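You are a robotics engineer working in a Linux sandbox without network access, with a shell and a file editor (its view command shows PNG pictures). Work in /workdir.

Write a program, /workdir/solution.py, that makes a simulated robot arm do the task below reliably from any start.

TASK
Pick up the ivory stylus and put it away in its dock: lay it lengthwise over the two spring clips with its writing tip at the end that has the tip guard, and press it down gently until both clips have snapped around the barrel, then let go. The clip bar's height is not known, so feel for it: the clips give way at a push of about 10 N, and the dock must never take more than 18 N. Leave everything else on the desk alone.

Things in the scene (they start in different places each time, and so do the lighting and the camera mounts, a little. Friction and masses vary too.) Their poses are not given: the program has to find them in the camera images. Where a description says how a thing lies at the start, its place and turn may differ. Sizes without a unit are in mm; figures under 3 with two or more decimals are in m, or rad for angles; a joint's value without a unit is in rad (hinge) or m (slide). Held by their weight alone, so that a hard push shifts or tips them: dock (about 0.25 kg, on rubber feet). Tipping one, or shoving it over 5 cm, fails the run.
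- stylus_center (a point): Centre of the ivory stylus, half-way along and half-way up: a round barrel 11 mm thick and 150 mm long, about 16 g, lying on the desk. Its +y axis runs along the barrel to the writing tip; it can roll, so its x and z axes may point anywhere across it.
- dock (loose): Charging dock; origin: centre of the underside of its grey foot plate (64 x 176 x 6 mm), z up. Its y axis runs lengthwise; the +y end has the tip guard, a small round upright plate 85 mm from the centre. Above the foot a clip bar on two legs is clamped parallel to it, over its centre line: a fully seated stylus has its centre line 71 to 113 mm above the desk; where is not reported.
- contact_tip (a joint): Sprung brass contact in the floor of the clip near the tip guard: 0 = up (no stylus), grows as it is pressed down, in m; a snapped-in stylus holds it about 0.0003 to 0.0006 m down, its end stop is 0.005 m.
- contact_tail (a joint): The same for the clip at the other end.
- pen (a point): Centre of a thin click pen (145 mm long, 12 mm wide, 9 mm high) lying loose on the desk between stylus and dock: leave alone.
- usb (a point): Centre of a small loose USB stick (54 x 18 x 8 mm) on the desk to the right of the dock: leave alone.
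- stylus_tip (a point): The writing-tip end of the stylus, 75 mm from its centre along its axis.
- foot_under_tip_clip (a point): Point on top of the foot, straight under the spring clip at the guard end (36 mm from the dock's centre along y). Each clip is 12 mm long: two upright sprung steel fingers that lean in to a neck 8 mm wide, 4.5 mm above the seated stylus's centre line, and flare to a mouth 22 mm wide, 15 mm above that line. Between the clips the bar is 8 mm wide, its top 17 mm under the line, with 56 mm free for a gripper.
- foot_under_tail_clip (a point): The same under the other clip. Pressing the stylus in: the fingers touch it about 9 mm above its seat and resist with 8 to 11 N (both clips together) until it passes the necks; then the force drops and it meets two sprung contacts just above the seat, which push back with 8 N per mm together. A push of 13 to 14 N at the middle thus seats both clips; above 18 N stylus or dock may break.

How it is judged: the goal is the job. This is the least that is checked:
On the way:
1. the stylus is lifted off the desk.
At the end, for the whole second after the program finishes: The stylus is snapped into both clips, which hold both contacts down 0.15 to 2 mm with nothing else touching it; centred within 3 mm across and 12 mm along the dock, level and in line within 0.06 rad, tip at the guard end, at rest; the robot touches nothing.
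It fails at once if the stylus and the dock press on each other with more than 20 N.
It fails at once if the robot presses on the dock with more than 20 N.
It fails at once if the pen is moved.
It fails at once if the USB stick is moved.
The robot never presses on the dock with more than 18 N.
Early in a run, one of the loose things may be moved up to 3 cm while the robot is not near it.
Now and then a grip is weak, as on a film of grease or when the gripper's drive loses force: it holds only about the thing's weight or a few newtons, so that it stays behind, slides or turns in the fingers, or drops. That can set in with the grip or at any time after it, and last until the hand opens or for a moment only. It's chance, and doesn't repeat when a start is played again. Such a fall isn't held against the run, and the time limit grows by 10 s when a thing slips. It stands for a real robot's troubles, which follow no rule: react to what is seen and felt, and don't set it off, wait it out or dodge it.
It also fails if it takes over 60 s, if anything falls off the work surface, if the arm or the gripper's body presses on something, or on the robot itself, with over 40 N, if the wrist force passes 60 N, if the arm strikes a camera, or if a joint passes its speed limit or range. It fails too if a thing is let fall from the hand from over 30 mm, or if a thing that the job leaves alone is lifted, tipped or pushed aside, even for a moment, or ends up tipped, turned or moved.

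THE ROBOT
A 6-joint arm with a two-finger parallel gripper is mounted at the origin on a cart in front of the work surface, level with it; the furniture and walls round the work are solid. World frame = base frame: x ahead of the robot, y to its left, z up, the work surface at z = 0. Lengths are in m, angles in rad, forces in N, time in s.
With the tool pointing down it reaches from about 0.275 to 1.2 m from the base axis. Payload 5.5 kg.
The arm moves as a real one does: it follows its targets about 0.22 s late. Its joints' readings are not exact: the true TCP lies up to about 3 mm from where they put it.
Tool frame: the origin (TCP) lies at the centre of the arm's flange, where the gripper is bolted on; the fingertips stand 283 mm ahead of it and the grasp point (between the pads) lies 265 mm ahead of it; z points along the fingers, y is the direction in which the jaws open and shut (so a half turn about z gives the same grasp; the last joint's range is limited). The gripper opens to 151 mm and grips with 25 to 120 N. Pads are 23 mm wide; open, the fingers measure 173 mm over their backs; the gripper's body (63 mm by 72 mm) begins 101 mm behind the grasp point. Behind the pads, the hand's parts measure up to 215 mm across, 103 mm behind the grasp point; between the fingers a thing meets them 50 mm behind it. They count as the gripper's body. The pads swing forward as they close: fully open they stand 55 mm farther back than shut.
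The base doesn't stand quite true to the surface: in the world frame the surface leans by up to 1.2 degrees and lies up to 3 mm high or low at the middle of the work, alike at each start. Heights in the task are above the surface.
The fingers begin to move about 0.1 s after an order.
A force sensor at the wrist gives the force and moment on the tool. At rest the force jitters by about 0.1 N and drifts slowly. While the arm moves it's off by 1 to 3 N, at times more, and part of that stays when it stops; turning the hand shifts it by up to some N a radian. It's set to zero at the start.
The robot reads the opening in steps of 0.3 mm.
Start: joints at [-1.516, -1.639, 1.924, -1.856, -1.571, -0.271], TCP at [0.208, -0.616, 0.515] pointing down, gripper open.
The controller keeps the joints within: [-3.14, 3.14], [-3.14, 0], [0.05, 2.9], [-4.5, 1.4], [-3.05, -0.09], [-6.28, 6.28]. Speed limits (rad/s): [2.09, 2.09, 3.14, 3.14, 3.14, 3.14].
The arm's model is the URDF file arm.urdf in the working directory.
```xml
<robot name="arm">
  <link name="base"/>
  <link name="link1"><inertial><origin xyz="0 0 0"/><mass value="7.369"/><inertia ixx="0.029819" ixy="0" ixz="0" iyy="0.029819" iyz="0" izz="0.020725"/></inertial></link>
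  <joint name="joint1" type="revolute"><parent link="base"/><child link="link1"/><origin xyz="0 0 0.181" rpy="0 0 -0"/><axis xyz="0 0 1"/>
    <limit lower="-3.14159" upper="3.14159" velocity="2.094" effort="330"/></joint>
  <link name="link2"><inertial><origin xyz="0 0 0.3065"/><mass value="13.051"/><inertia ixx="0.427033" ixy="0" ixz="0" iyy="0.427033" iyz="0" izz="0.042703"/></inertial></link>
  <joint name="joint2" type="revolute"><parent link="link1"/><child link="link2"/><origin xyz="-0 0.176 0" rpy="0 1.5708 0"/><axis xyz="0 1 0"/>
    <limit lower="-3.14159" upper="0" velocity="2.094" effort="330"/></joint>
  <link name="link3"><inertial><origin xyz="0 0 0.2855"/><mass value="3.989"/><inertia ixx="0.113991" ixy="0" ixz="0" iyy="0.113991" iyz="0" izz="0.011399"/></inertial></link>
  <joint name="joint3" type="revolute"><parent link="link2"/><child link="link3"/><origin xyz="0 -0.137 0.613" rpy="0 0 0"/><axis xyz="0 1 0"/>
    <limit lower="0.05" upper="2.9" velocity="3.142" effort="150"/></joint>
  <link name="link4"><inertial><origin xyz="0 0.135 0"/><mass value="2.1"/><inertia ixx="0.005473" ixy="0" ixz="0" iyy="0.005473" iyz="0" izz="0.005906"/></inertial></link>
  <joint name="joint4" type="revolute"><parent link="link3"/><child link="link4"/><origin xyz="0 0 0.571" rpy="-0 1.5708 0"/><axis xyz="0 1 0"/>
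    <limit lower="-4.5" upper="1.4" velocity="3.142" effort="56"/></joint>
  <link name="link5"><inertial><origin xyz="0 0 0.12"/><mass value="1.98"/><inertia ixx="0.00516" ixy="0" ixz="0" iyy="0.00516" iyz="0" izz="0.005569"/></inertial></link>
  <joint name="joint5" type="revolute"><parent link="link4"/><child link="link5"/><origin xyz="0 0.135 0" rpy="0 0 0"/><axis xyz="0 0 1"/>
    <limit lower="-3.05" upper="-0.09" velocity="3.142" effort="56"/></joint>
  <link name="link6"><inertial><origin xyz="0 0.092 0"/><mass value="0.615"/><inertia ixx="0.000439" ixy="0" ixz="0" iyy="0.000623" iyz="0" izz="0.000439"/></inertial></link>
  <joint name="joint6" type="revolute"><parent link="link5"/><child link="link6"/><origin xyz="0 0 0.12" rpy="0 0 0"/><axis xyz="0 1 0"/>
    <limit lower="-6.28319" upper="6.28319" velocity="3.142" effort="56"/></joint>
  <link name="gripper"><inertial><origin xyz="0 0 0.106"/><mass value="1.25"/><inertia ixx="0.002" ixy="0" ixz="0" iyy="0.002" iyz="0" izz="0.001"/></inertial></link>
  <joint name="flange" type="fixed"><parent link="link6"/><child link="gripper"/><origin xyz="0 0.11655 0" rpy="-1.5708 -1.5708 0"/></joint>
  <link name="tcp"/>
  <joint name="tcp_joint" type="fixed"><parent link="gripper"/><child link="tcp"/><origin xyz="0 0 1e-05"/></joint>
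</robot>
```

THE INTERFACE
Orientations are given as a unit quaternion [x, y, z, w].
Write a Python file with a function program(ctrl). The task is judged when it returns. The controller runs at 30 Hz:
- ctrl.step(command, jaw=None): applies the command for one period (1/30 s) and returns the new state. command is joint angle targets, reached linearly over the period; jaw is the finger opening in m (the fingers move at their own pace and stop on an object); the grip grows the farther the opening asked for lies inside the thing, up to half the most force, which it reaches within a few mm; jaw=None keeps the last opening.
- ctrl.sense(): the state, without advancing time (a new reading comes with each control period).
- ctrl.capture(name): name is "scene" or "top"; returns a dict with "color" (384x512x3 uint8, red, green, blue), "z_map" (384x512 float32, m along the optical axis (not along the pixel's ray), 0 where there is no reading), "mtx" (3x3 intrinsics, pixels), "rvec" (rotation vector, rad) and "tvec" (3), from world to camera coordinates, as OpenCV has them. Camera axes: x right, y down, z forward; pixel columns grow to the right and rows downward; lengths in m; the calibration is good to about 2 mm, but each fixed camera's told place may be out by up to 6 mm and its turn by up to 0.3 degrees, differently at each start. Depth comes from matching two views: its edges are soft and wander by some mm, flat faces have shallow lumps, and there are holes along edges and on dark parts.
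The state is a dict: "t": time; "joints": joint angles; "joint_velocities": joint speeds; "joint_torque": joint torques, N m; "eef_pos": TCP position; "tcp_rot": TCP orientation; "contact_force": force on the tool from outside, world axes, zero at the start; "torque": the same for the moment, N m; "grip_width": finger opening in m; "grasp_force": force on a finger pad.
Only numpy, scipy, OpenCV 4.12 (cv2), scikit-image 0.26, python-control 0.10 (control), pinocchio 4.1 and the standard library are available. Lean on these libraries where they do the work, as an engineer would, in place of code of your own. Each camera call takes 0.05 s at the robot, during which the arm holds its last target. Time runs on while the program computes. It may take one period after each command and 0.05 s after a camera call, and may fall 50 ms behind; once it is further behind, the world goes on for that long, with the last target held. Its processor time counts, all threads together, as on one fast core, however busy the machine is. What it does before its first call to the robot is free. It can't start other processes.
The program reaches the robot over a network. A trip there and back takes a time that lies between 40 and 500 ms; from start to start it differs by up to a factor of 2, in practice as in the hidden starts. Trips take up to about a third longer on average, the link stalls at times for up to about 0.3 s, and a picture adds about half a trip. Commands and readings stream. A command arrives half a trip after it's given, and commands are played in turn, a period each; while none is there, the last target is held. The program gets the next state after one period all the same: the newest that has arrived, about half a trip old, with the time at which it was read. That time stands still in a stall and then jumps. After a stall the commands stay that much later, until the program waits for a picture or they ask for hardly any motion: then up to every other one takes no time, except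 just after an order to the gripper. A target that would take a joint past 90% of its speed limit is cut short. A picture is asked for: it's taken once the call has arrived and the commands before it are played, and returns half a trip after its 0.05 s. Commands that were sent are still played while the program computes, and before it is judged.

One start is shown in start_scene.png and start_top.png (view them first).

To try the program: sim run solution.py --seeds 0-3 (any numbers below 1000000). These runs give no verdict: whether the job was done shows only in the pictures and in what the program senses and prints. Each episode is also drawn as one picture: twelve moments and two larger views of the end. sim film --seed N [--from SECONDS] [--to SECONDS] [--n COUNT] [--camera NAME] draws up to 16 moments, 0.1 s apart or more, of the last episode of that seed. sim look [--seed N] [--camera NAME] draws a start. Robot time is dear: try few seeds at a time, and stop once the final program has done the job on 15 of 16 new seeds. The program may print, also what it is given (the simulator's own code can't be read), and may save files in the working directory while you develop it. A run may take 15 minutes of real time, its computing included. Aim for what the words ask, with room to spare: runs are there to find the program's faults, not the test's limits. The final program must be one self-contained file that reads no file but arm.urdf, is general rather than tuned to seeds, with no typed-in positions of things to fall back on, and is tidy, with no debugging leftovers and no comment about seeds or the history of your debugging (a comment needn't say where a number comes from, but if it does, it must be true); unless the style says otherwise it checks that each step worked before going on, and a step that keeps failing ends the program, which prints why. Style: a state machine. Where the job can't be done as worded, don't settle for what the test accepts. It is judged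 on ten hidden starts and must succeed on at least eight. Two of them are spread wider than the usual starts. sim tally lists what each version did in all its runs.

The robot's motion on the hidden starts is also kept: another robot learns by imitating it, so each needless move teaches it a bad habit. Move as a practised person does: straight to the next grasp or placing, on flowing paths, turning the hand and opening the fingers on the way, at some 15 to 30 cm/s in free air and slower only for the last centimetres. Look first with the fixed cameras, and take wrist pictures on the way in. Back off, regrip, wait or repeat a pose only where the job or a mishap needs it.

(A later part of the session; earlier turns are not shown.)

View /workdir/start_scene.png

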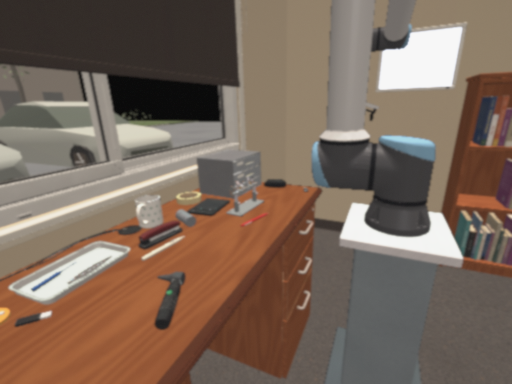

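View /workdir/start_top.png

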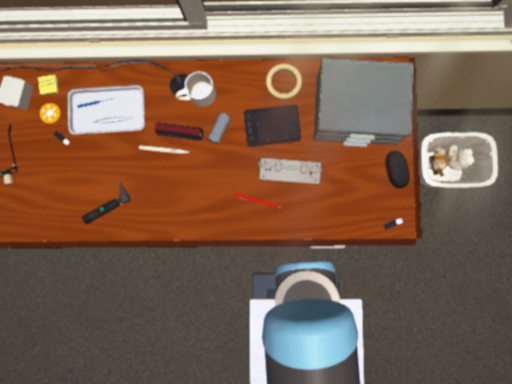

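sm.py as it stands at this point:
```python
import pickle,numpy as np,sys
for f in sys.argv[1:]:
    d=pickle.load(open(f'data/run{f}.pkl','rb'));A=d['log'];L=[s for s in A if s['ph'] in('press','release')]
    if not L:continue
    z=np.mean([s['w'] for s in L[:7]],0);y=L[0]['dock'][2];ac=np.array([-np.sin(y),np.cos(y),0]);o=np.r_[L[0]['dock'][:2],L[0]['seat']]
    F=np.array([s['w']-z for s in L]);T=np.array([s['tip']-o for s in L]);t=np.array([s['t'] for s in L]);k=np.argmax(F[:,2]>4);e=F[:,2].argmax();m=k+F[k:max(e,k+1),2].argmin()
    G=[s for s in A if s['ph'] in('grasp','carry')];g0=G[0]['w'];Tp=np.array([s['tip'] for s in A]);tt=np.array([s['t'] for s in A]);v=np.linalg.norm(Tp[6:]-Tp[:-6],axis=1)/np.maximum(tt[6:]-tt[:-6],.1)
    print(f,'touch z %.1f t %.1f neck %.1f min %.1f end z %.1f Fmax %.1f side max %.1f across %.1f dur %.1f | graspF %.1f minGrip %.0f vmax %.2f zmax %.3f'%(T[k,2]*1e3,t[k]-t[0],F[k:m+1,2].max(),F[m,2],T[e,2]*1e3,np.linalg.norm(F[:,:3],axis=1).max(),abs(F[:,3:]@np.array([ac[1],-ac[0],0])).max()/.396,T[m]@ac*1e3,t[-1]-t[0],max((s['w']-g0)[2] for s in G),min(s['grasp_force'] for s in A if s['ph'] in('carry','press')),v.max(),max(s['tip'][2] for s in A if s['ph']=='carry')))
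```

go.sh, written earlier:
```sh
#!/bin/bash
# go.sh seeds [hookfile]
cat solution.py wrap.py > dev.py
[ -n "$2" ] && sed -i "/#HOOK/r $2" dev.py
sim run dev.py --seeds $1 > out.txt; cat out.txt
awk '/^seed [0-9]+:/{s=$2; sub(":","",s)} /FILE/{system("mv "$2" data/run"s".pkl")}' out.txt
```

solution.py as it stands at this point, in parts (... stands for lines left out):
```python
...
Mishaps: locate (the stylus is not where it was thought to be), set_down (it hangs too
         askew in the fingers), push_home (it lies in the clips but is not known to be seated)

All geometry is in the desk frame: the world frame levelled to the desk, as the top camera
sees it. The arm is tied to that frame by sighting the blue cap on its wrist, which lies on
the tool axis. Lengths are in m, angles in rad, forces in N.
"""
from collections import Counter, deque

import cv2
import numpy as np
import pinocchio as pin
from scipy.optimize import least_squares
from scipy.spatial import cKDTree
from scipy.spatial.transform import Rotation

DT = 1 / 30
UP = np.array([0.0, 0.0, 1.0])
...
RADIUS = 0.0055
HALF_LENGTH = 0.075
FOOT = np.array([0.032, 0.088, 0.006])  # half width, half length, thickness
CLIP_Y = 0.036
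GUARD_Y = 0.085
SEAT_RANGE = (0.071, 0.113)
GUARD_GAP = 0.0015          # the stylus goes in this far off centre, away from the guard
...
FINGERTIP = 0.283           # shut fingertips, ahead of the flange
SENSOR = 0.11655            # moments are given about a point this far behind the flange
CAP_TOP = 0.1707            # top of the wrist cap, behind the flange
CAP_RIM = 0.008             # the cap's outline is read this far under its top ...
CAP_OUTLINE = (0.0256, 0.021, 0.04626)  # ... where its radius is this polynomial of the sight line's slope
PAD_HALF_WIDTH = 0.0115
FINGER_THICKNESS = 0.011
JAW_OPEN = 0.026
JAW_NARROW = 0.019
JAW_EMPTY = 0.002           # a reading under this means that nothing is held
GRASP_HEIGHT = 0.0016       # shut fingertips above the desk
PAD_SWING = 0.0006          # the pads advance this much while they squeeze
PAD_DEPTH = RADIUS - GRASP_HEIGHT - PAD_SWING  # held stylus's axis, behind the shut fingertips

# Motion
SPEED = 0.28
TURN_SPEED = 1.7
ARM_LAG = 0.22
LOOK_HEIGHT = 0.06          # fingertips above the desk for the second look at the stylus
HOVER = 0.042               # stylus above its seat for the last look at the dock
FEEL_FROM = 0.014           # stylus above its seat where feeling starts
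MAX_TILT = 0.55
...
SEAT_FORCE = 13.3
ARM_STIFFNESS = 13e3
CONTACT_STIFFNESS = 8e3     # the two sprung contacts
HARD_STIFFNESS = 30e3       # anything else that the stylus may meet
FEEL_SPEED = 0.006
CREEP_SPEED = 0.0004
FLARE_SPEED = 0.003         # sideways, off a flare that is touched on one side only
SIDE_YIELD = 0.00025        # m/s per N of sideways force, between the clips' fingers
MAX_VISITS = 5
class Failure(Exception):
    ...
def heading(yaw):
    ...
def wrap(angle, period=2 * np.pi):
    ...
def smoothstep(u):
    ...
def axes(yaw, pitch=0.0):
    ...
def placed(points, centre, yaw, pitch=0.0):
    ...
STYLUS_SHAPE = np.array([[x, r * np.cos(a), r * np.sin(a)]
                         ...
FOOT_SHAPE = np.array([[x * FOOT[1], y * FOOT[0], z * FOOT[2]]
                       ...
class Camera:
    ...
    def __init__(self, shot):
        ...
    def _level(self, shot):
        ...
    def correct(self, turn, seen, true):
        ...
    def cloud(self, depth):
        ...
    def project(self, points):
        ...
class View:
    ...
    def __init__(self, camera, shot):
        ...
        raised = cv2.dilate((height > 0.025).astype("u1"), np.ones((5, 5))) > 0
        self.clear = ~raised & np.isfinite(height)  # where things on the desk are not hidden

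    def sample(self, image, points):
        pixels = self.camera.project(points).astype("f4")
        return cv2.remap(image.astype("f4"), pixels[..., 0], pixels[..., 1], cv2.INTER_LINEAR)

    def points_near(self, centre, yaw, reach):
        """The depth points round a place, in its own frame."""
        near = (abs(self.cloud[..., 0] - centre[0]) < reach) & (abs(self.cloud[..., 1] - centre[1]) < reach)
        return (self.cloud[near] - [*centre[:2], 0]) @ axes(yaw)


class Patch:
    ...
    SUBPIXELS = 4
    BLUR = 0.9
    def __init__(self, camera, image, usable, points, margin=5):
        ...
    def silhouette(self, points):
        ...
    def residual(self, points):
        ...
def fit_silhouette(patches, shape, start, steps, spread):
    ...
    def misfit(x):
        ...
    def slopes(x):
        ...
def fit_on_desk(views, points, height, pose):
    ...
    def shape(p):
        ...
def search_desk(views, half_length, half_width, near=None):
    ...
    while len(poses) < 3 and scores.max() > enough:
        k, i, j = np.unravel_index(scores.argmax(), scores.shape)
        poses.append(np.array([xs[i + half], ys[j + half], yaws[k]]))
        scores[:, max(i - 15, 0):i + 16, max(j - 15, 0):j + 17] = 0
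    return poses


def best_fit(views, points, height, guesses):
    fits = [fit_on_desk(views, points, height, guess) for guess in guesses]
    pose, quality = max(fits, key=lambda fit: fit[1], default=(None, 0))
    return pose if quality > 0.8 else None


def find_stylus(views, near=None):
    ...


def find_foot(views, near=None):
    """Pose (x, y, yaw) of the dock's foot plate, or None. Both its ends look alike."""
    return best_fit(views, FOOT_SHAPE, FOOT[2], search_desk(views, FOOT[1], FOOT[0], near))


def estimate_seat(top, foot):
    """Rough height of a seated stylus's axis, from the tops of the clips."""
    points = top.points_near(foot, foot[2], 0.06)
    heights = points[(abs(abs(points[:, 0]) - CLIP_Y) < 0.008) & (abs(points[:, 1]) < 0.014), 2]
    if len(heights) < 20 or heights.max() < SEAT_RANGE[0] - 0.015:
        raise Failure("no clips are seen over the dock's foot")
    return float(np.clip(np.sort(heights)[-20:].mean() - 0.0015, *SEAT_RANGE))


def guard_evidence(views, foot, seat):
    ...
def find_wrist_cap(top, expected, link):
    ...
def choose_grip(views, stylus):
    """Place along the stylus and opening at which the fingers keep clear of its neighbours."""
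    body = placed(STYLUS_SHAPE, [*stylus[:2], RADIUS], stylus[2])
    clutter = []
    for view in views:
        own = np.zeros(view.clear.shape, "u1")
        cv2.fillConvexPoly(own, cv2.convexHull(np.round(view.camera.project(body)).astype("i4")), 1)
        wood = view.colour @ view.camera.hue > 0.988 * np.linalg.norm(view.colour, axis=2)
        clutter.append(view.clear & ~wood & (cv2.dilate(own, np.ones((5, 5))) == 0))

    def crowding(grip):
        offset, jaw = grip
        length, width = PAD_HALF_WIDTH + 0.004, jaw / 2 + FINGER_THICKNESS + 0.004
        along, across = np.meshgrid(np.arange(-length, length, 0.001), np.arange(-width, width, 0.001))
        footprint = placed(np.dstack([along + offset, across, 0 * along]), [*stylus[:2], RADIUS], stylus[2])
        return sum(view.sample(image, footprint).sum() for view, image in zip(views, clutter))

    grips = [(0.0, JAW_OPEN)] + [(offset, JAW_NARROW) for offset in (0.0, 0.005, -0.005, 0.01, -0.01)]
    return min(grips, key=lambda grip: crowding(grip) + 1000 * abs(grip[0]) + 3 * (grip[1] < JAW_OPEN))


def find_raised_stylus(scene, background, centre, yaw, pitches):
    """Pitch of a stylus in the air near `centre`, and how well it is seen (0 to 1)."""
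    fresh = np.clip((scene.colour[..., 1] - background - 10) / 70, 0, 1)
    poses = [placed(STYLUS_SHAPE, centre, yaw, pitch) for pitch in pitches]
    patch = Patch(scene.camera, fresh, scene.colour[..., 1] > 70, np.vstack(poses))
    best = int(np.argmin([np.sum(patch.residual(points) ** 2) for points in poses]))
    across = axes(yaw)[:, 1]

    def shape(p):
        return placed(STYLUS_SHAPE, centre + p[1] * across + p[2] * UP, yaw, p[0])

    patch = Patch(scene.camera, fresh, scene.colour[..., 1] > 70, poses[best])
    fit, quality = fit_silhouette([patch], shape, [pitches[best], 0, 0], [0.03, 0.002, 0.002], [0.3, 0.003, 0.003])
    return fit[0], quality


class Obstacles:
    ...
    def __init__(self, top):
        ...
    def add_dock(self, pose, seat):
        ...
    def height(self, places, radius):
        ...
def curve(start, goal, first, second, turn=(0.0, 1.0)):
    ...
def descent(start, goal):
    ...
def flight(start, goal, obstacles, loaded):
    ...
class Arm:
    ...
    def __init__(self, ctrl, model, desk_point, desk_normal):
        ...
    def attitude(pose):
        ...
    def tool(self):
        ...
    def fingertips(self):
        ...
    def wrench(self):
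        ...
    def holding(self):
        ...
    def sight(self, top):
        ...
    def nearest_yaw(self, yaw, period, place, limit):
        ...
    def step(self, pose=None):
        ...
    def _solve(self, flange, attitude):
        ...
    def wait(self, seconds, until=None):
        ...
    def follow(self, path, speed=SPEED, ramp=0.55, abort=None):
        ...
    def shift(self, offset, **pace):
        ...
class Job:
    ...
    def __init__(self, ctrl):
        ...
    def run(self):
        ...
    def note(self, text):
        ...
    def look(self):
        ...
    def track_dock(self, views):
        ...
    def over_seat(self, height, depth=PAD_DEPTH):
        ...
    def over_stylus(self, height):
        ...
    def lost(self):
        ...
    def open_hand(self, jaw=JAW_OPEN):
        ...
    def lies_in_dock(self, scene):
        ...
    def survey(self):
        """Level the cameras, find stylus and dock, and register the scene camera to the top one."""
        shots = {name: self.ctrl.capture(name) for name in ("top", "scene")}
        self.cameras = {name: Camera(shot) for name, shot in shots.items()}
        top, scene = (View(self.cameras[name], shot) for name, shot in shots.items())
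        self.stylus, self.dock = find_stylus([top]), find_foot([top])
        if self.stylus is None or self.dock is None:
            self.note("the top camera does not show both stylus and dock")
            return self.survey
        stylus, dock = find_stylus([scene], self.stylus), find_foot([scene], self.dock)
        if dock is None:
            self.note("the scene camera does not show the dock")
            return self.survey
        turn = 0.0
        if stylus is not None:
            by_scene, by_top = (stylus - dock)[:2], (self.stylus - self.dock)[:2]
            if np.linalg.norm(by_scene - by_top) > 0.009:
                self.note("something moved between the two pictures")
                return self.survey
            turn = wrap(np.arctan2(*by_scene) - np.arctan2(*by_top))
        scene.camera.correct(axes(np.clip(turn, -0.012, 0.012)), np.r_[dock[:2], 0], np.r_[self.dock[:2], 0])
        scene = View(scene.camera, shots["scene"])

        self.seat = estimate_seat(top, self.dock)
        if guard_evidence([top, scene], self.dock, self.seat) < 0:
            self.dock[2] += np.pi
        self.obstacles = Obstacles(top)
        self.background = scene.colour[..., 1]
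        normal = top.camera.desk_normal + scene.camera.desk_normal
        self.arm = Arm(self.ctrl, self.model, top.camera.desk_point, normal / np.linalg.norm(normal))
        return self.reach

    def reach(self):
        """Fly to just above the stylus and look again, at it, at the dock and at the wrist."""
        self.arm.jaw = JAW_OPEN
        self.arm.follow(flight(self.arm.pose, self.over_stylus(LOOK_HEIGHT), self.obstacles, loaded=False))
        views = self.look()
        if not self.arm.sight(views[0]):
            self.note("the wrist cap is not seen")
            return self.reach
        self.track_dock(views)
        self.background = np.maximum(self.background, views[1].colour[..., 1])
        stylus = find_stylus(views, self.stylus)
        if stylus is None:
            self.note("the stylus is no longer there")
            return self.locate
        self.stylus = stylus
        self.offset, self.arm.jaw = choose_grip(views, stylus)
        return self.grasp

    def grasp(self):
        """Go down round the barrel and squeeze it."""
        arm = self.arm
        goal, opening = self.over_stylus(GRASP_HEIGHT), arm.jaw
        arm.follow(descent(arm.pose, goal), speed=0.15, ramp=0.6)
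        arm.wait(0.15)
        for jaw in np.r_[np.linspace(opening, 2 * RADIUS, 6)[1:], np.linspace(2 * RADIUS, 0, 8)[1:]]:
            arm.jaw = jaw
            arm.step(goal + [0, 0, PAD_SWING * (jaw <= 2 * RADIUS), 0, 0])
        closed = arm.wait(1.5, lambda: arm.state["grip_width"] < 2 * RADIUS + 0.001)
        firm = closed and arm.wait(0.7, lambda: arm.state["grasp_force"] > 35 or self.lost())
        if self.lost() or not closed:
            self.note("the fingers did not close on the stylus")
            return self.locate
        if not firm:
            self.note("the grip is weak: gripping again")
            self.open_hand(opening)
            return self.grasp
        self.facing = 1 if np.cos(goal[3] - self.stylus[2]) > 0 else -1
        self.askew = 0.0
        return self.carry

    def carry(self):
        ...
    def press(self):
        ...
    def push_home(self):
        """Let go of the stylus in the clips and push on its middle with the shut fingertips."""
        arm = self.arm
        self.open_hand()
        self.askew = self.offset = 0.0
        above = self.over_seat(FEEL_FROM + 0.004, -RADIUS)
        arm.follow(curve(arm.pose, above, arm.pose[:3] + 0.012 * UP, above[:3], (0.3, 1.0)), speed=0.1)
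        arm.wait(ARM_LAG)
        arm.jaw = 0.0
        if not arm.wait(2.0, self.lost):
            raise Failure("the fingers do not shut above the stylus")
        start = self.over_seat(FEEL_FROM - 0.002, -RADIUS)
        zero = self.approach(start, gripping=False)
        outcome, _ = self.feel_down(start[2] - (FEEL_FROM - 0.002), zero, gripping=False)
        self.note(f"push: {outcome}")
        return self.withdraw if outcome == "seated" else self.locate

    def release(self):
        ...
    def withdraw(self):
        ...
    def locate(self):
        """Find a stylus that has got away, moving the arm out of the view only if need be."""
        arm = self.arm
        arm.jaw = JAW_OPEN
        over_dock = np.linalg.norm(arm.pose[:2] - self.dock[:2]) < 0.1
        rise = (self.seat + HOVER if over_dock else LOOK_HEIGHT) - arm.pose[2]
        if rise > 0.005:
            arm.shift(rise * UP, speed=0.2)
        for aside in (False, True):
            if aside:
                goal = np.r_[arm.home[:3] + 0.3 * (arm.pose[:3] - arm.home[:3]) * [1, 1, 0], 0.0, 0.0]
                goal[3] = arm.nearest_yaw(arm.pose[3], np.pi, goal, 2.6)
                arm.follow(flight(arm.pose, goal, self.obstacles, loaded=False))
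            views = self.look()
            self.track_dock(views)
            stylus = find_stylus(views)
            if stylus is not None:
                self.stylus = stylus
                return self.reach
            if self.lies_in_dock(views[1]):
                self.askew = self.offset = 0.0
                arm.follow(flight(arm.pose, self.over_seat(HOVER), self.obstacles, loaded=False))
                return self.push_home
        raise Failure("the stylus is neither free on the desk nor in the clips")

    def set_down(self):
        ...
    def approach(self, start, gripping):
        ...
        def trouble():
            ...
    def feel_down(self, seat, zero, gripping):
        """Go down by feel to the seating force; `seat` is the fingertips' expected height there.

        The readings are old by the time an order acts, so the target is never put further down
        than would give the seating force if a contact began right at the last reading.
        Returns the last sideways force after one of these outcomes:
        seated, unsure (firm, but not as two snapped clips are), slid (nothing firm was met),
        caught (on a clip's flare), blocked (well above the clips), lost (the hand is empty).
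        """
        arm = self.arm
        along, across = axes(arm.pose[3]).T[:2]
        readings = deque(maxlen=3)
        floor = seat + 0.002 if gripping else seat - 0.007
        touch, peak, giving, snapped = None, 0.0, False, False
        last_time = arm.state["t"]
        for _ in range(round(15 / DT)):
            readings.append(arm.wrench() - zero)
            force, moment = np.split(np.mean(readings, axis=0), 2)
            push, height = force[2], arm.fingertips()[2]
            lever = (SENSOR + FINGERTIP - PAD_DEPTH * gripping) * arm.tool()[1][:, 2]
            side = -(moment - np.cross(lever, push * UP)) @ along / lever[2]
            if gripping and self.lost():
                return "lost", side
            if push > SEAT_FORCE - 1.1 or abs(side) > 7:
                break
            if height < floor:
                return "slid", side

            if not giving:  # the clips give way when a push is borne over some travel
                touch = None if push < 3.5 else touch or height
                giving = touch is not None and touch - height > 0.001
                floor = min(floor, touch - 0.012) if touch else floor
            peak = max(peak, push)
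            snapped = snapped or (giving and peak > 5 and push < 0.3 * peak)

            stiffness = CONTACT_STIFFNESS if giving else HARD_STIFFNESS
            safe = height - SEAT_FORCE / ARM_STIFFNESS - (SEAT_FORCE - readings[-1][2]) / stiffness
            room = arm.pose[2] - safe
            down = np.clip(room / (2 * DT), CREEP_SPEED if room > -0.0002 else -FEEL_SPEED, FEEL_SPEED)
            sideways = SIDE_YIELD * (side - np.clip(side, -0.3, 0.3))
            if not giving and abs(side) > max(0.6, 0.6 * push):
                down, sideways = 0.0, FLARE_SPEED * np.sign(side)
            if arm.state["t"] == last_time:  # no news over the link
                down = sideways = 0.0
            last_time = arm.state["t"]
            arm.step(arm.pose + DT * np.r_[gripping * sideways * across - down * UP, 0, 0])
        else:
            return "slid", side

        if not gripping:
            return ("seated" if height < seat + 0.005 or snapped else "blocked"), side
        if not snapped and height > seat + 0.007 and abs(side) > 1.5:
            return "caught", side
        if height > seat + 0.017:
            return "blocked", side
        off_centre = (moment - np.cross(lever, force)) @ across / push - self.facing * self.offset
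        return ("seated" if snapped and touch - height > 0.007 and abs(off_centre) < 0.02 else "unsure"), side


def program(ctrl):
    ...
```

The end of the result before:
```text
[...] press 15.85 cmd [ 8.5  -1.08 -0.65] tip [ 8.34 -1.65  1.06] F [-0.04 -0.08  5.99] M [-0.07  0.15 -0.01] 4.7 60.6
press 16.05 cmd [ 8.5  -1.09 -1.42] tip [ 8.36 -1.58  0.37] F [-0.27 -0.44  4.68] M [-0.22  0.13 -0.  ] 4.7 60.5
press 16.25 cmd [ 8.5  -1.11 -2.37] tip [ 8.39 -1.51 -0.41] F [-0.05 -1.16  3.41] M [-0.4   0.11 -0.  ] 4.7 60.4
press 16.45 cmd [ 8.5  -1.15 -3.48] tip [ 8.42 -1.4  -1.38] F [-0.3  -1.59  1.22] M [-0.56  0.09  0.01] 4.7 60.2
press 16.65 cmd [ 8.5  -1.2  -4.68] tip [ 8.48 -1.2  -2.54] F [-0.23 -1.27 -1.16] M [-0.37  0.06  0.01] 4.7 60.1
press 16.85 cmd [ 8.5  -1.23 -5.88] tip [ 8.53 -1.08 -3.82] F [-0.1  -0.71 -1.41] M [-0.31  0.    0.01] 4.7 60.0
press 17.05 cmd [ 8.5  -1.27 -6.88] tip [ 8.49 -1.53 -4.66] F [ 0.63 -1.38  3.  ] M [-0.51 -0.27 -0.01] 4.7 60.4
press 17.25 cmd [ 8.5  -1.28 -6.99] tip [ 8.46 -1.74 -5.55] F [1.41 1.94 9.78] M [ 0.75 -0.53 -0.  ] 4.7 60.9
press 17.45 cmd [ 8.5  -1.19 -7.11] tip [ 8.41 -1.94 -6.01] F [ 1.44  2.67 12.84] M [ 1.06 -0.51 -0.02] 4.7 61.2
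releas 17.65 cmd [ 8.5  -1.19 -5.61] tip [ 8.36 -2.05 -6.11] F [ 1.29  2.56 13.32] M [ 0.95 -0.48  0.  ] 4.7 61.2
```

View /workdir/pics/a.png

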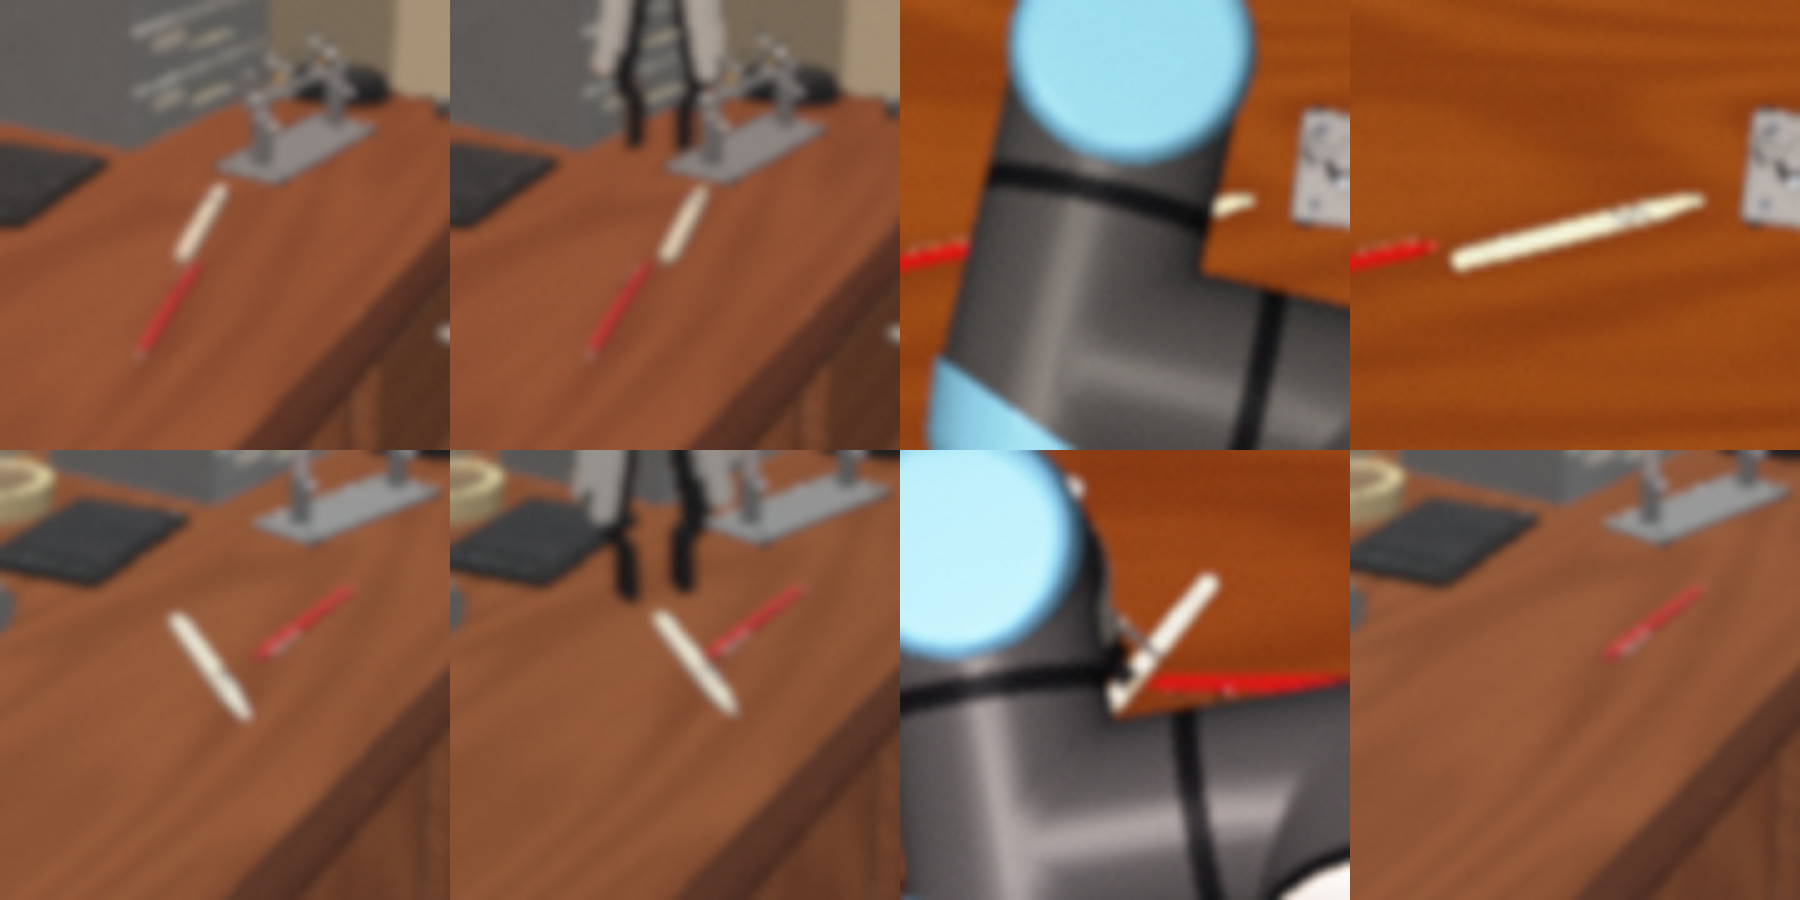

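```bash
cd /workdir; sim tally | tail -3; cat > an5.py <<'E'
import pickle,sys,numpy as np,cv2
import solution as S
from solution import *
np.set_printoptions(precision=3,suppress=True,linewidth=160)
class C:
    def __init__(s,d):s.d=d
    def capture(s,n):return [p for p in s.d['pics'] if p[0]==n][0][2]
    def sense(s):return s.d['pics'][0][3]
rows=[]
for f in sys.argv[1:]:
    d=pickle.load(open(f'data/run{f}.pkl','rb'));j=Job(C(d));j.survey();P=d['pics']
    V=[View(j.cameras[P[k][0]],P[k][2]) for k in(3,2)];g=search_desk(V,.07,.0045,j.stylus)
    print(f,g,[[fit_on_desk(v,STYLUS_SHAPE,RADIUS,x) for v in(V,V[:1],V[1:])] for x in g],find_stylus(V,j.stylus))
    r=[]
    for v in V:
        pts=placed(STYLUS_SHAPE,[*g[0][:2],RADIUS],g[0][2]);p=Patch(v.camera,v.pale,v.clear,pts);im=np.zeros(p.size);im[p.mask]=p.values*150+50
        o=np.zeros((70,70,3),'u1');o[:p.size[0],:p.size[1],1]=im.clip(0,255);o[:p.size[0],:p.size[1],2]=p.silhouette(pts)*255;r.append(cv2.resize(o,None,fx=6,fy=6,interpolation=0))
    rows.append(np.hstack(r))
cv2.imwrite('pics/a.png',np.vstack(rows))
E
python an5.py 108 119
```

View /workdir/pics/a.png

```text
version 4, dev.py: 1 runs, on seeds 2; peak wrist force 19 N, highest fall 0 mm, largest shift of a thing to be left alone 0 mm
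version 5, dev.py: 4 runs, on seeds 2,103,108,119; peak wrist force 13 N, highest fall 0 mm, largest shift of a thing to be left alone 0 mm
The program as it stands hasn't run.
108 [array([0.454, 0.084, 4.984])] [[(array([0.458, 0.069, 4.975]), np.float64(0.7456918668181204)), (array([0.461, 0.072, 4.923]), np.float64(0.9910570556655235)), (array([0.459, 0.067, 4.979]), np.float64(0.6947354619062421))]] None
119 [array([0.437, 0.226, 2.438])] [[(array([0.434, 0.229, 2.419]), np.float64(0.9806195775367302)), (array([0.433, 0.228, 2.432]), np.float64(0.9856912402409316)), (array([0.434, 0.229, 2.426]), np.float64(0.9807413164354032))]] [0.434 0.229 2.419]
```

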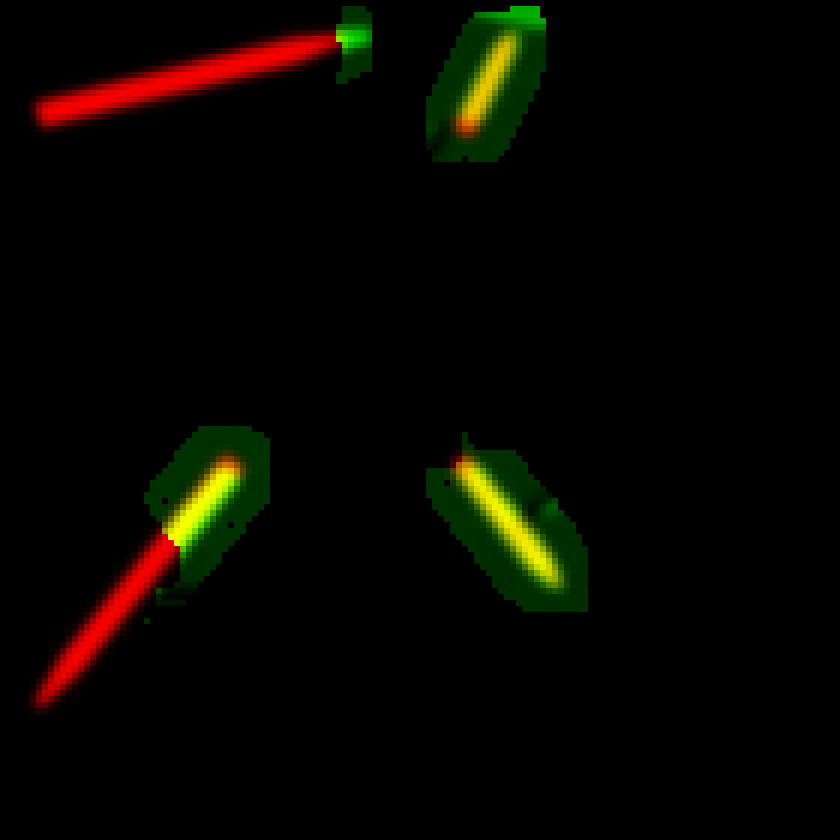

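```bash
cd /workdir; cat > ed.py <<'E'
s=open('solution.py').read()
def rep(a,b,n=1):
    global s
    assert s.count(a)==n,(a,s.count(a))
    s=s.replace(a,b)
def block(a,b,new):
    global s
    i=s.index(a);j=s.index(b,i);s=s[:i]+new+s[j:]
def save():open('solution.py','w').write(s)
E
python - <<'E'
from ed import *
rep("from collections import Counter, deque\n","from collections import Counter, deque\nfrom copy import copy\n")
rep('''    def points_near(self''','''    def covered_by(self, points):
        """The pixels that a convex thing and its blur take up."""
        mask = np.zeros(self.clear.shape, "u1")
        cv2.fillConvexPoly(mask, cv2.convexHull(np.round(self.camera.project(points)).astype("i4")), 1)
        return cv2.dilate(mask, cv2.getStructuringElement(cv2.MORPH_ELLIPSE, (5, 5))) > 0

    def without(self, points):
        """The same view with a known thing blanked out."""
        view = copy(self)
        view.clear = self.clear & ~self.covered_by(points)
        return view

    def points_near(self''')
block("def best_fit","def estimate_seat",'''def best_fit(views, points, height, guesses, least_quality):
    fits = [fit_on_desk(views, points, height, guess) for guess in guesses]
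    pose, quality = max(fits, key=lambda fit: fit[1], default=(None, 0))
    return pose if quality > least_quality else None


def find_stylus(views, foot, near=None):
    """Pose (x, y, yaw towards the writing tip) of the stylus on the desk, or None."""
    views = [view.without(placed(FOOT_SHAPE, [*foot[:2], FOOT[2]], foot[2])) for view in views]
    guesses = search_desk(views, HALF_LENGTH - 0.005, RADIUS - 0.001, near)
    if near is None:
        guesses += [guess + [0, 0, np.pi] for guess in guesses]
    return best_fit(views, STYLUS_SHAPE, RADIUS, guesses, 0.78 if near is None else 0.62)


def find_foot(views, near=None):
    """Pose (x, y, yaw) of the dock's foot plate, or None. Both its ends look alike."""
    guesses = search_desk(views, FOOT[1], FOOT[0], near)
    return best_fit(views, FOOT_SHAPE, FOOT[2], guesses, 0.82 if near is None else 0.7)


''')
rep('''        own = np.zeros(view.clear.shape, "u1")
        cv2.fillConvexPoly(own, cv2.convexHull(np.round(view.camera.project(body)).astype("i4")), 1)
''','')
rep("view.clear & ~wood & (cv2.dilate(own, np.ones((5, 5))) == 0)","view.without(body).clear & ~wood")
block("    grips = [","def find_raised",'''    # Each grip with its drawback, counted like square millimetres of crowding.
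    grips = {(0.0, JAW_OPEN): 0, (0.0, JAW_NARROW): 3, (TAIL_GRIP, JAW_NARROW): 30}
    grips.update({(offset, JAW_NARROW): 3 + 1000 * abs(offset) for offset in (0.006, -0.006, 0.012, -0.012)})
    return min(grips, key=lambda grip: crowding(grip) + grips[grip])


''')
rep("GRASP_HEIGHT = 0.0016 ","GRASP_HEIGHT = 0.0014 ")
rep("PAD_SWING = 0.0006          # the pads advance this much while they squeeze","PAD_SWING = 0.001           # the pads advance this much while they squeeze")
rep("JAW_EMPTY = 0.002 ","TAIL_GRIP = -0.058          # a place to grip that comes to lie beyond the tail clip\nFIRM_GRIP = 35.0\nJAW_EMPTY = 0.002 ")
rep('arm.state["grasp_force"] > 35 or','arm.state["grasp_force"] > FIRM_GRIP or')
rep('''        self.stylus, self.dock = find_stylus([top]), find_foot([top])
        if self.stylus is None or self.dock is None:''','''        self.dock = find_foot([top])
        self.stylus = None if self.dock is None else find_stylus([top], self.dock)
        if self.stylus is None:''')
rep("        stylus, dock = find_stylus([scene], self.stylus), find_foot([scene], self.dock)\n","        dock = find_foot([scene], self.dock)\n")
rep("        turn = 0.0\n","        stylus, turn = find_stylus([scene], dock, self.stylus), 0.0\n")
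rep("find_stylus(views, self.stylus)","find_stylus(views, self.dock, self.stylus)")
rep("stylus = find_stylus(views)\n","stylus = find_stylus(views, self.dock)\n")
rep('''            if height < floor:
''','''            can_press = arm.state["grasp_force"] > FIRM_GRIP and self.offset != TAIL_GRIP
            if gripping and not can_press and (height < seat + 0.0095 or push > 2):
                return "laid", side
            if height < floor:
''')
rep('''        seated, unsure (firm, but not as two snapped clips are), slid (nothing firm was met),
        caught (on a clip's flare), blocked (well above the clips), lost (the hand is empty).''','''        seated; laid (in the clips' mouths, with a grip that cannot press); unsure (firm, but not
        as two snapped clips are); slid (nothing firm was met); caught (on a clip's flare);
        blocked (well above the clips); lost (the hand is empty).''')
rep('''            down = np.clip(room / (2 * DT), CREEP_SPEED if room > -0.0002 else -FEEL_SPEED, FEEL_SPEED)
''','''            least = CREEP_SPEED if room > -0.0002 else -FEEL_SPEED * (push > 6)
            down = np.clip(room / (2 * DT), least, FEEL_SPEED)
''')
rep('''        arm.follow(curve(arm.pose, above, arm.pose[:3] + 0.012 * UP, above[:3], (0.3, 1.0)), speed=0.1)
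''','''        lift = np.r_[arm.pose[:2], above[2] + 0.3 * np.linalg.norm(above[:2] - arm.pose[:2])]
        arm.follow(curve(arm.pose, above, lift, lift, (0.5, 1.0)), speed=0.12, ramp=0.4)
''')
save()
E
sed -i 's/find_stylus(V,j.stylus)/find_stylus(V,j.dock,j.stylus),choose_grip(V,find_stylus(V,j.dock,j.stylus))/' an5.py; python an5.py 108 119 2 103 0 1 3 | sed 's/.*\]\] //'; ./go.sh 108,119,109,124,106,125 | grep -v FILE; python sm.py 108 119 109 124 106 125; sim tally | tail -2
```

```text
[0.457 0.071 4.989] (0.0, 0.026)
[0.434 0.229 2.419] (0.012, 0.019)
[0.474 0.31  3.796] (0.0, 0.026)
[0.371 0.316 1.994] (0.0, 0.026)
[0.547 0.306 1.065] (0.0, 0.026)
[0.377 0.323 6.111] (0.0, 0.026)
[0.496 0.374 0.58 ] (0.0, 0.026)
seed 108: ran (18.6 s, 0.46 s of it while the program computed)
  peaks (forces smoothed over 0.04 s; joint_speed as a share of its limit): {'wrist_N': 14.15, 'joint_speed': 0.56}
  printed:
      0.0 s  survey
      0.7 s  reach
            sight True [ 1.8 -2.2 -1.1] stylus [0.479 0.081 4.984] dock [ 0.488 -0.113  1.466] seat 0.0810
            grip (0.0, 0.026)
      4.9 s  grasp
      6.7 s  carry
            sight True [-1.3 -0.3  0.8] stylus [0.457 0.07  4.986] dock [ 0.488 -0.113  1.466] seat 0.0810
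            raised -0.006 q0.53
     10.2 s  press
     15.8 s  press: seated
     15.8 s  release
     16.1 s  withdraw
            raised -0.003 q0.70
     17.2 s  the stylus is seated in its dock
seed 119: ran (19.92 s, 0.26 s of it while the program computed)
  peaks (forces smoothed over 0.04 s; joint_speed as a share of its limit): {'wrist_N': 13.84, 'joint_speed': 0.36}
  printed:
      0.0 s  survey
      0.6 s  reach
            sight True [ 0.3  8.  -1.1] stylus [0.45  0.243 2.438] dock [ 0.506 -0.079  1.318] seat 0.1047
            grip (0.012, 0.019)
      5.3 s  grasp
      7.0 s  carry
            sight True [ 0.8 -2.3 -1.3] stylus [0.434 0.229 2.419] dock [ 0.506 -0.079  1.318] seat 0.1047
            raised -0.011 q0.64
      9.9 s  press
     17.1 s  press: seated
     17.1 s  release
     17.4 s  withdraw
            raised -0.004 q0.74
     18.5 s  the stylus is seated in its dock
seed 109: ran (18.69 s, 0.59 s of it while the program computed)
  peaks (forces smoothed over 0.04 s; joint_speed as a share of its limit): {'wrist_N': 13.67, 'joint_speed': 0.45}
  printed:
      0.0 s  survey
      0.8 s  reach
            sight True [-1.6 -7.5  1.6] stylus [0.491 0.264 0.374] dock [ 0.496 -0.085  1.534] seat 0.0991
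      5.6 s  the dock has moved
            grip (0.0, 0.026)
      5.6 s  grasp
      7.2 s  carry
            sight True [0.6 0.2 0.6] stylus [0.491 0.268 0.375] dock [ 0.523 -0.078  1.534] seat 0.0991
            raised 0.001 q0.58
     10.2 s  press
     15.9 s  press: seated
     15.9 s  release
     16.3 s  withdraw
            raised 0.016 q0.72
     17.3 s  the stylus is seated in its dock
seed 124: ran (20.09 s, 0.68 s of it while the program computed)
  peaks (forces smoothed over 0.04 s; joint_speed as a share of its limit): {'wrist_N': 13.87, 'joint_speed': 0.48}
  printed:
      0.0 s  survey
      1.0 s  reach
            sight True [ 6.2  1.5 -5.5] stylus [0.481 0.257 0.637] dock [ 0.503 -0.024  1.742] seat 0.1003
            grip (0.0, 0.026)
      6.1 s  grasp
      7.7 s  carry
            sight True [-0.4 -1.8  0.3] stylus [0.501 0.252 0.646] dock [ 0.503 -0.024  1.742] seat 0.1003
            raised 0.025 q0.60
     10.7 s  press
     17.1 s  press: seated
     17.1 s  release
     17.5 s  withdraw
            raised 0.010 q0.92
     18.7 s  the stylus is seated in its dock
seed 106: ran (19.13 s, 0.36 s of it while the program computed)
  peaks (forces smoothed over 0.04 s; joint_speed as a share of its limit): {'wrist_N': 13.58, 'joint_speed': 0.35}
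  printed:
      0.0 s  survey
      0.7 s  reach
            sight True [-2.2 -2.  -4. ] stylus [0.501 0.288 1.389] dock [ 0.477 -0.086  1.544] seat 0.1124
      5.6 s  the dock has moved
            grip (0.0, 0.026)
      5.6 s  grasp
      7.3 s  carry
            sight True [ 0.1 -1.   0.3] stylus [0.501 0.292 1.394] dock [ 0.483 -0.11   1.544] seat 0.1124
            raised 0.006 q0.38
     10.2 s  press
     16.3 s  press: seated
     16.3 s  release
     16.7 s  withdraw
            raised 0.009 q0.59
     17.8 s  the stylus is seated in its dock
seed 125: ran (20.15 s, 0.29 s of it while the program computed)
  peaks (forces smoothed over 0.04 s; joint_speed as a share of its limit): {'wrist_N': 13.86, 'joint_speed': 0.44}
  printed:
      0.0 s  survey
      0.6 s  reach
            sight True [-8.6  2.9  3.2] stylus [0.385 0.392 3.19 ] dock [ 0.435 -0.125  1.347] seat 0.0760
            grip (0.0, 0.026)
      5.8 s  grasp
      7.6 s  carry
            sight True [ 3.1 -2.2  0.6] stylus [0.395 0.379 3.182] dock [ 0.435 -0.125  1.348] seat 0.0760
            raised -0.013 q0.70
     11.3 s  press
     17.3 s  press: seated
     17.3 s  release
     17.6 s  withdraw
            raised 0.001 q0.91
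     18.8 s  the stylus is seated in its dock
seed 106 drawn, picture: /workdir/pics/film_25_106.png
seed 108 drawn, picture: /workdir/pics/film_25_108.png
seed 109 drawn, picture: /workdir/pics/film_25_109.png
seed 119 drawn, picture: /workdir/pics/film_25_119.png
seed 124 drawn, picture: /workdir/pics/film_25_124.png
seed 125 drawn, picture: /workdir/pics/film_25_125.png
6 run
108 touch z 7.0 t 2.7 neck 8.7 min -1.5 end z -3.2 Fmax 14.5 side max 3.3 across -0.3 dur 5.9 | graspF 9.8 minGrip 53 vmax 0.28 zmax 0.173
119 touch z 3.9 t 4.0 neck 8.6 min -1.8 end z -6.3 Fmax 14.2 side max 3.3 across -1.0 dur 7.5 | graspF 11.6 minGrip 51 vmax 0.28 zmax 0.157
109 touch z 5.4 t 2.9 neck 8.9 min -2.0 end z -5.0 Fmax 13.9 side max 3.2 across 0.8 dur 6.0 | graspF 8.2 minGrip 53 vmax 0.27 zmax 0.152
124 touch z 7.2 t 2.7 neck 8.6 min -1.9 end z -5.0 Fmax 14.1 side max 3.4 across 2.2 dur 6.8 | graspF 10.4 minGrip 54 vmax 0.27 zmax 0.152
106 touch z 5.3 t 3.1 neck 8.4 min -2.3 end z -5.0 Fmax 13.9 side max 2.5 across 1.1 dur 6.4 | graspF 7.0 minGrip 54 vmax 0.28 zmax 0.165
125 touch z 5.9 t 2.9 neck 8.5 min -2.3 end z -4.9 Fmax 14.5 side max 3.7 across 1.2 dur 6.3 | graspF 8.9 minGrip 44 vmax 0.28 zmax 0.130
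version 6, dev.py: 6 runs, on seeds 106,108-109,119,124-125; peak wrist force 14 N, highest fall 0 mm, largest shift of a thing to be left alone 0 mm
The program as it stands hasn't run.
```

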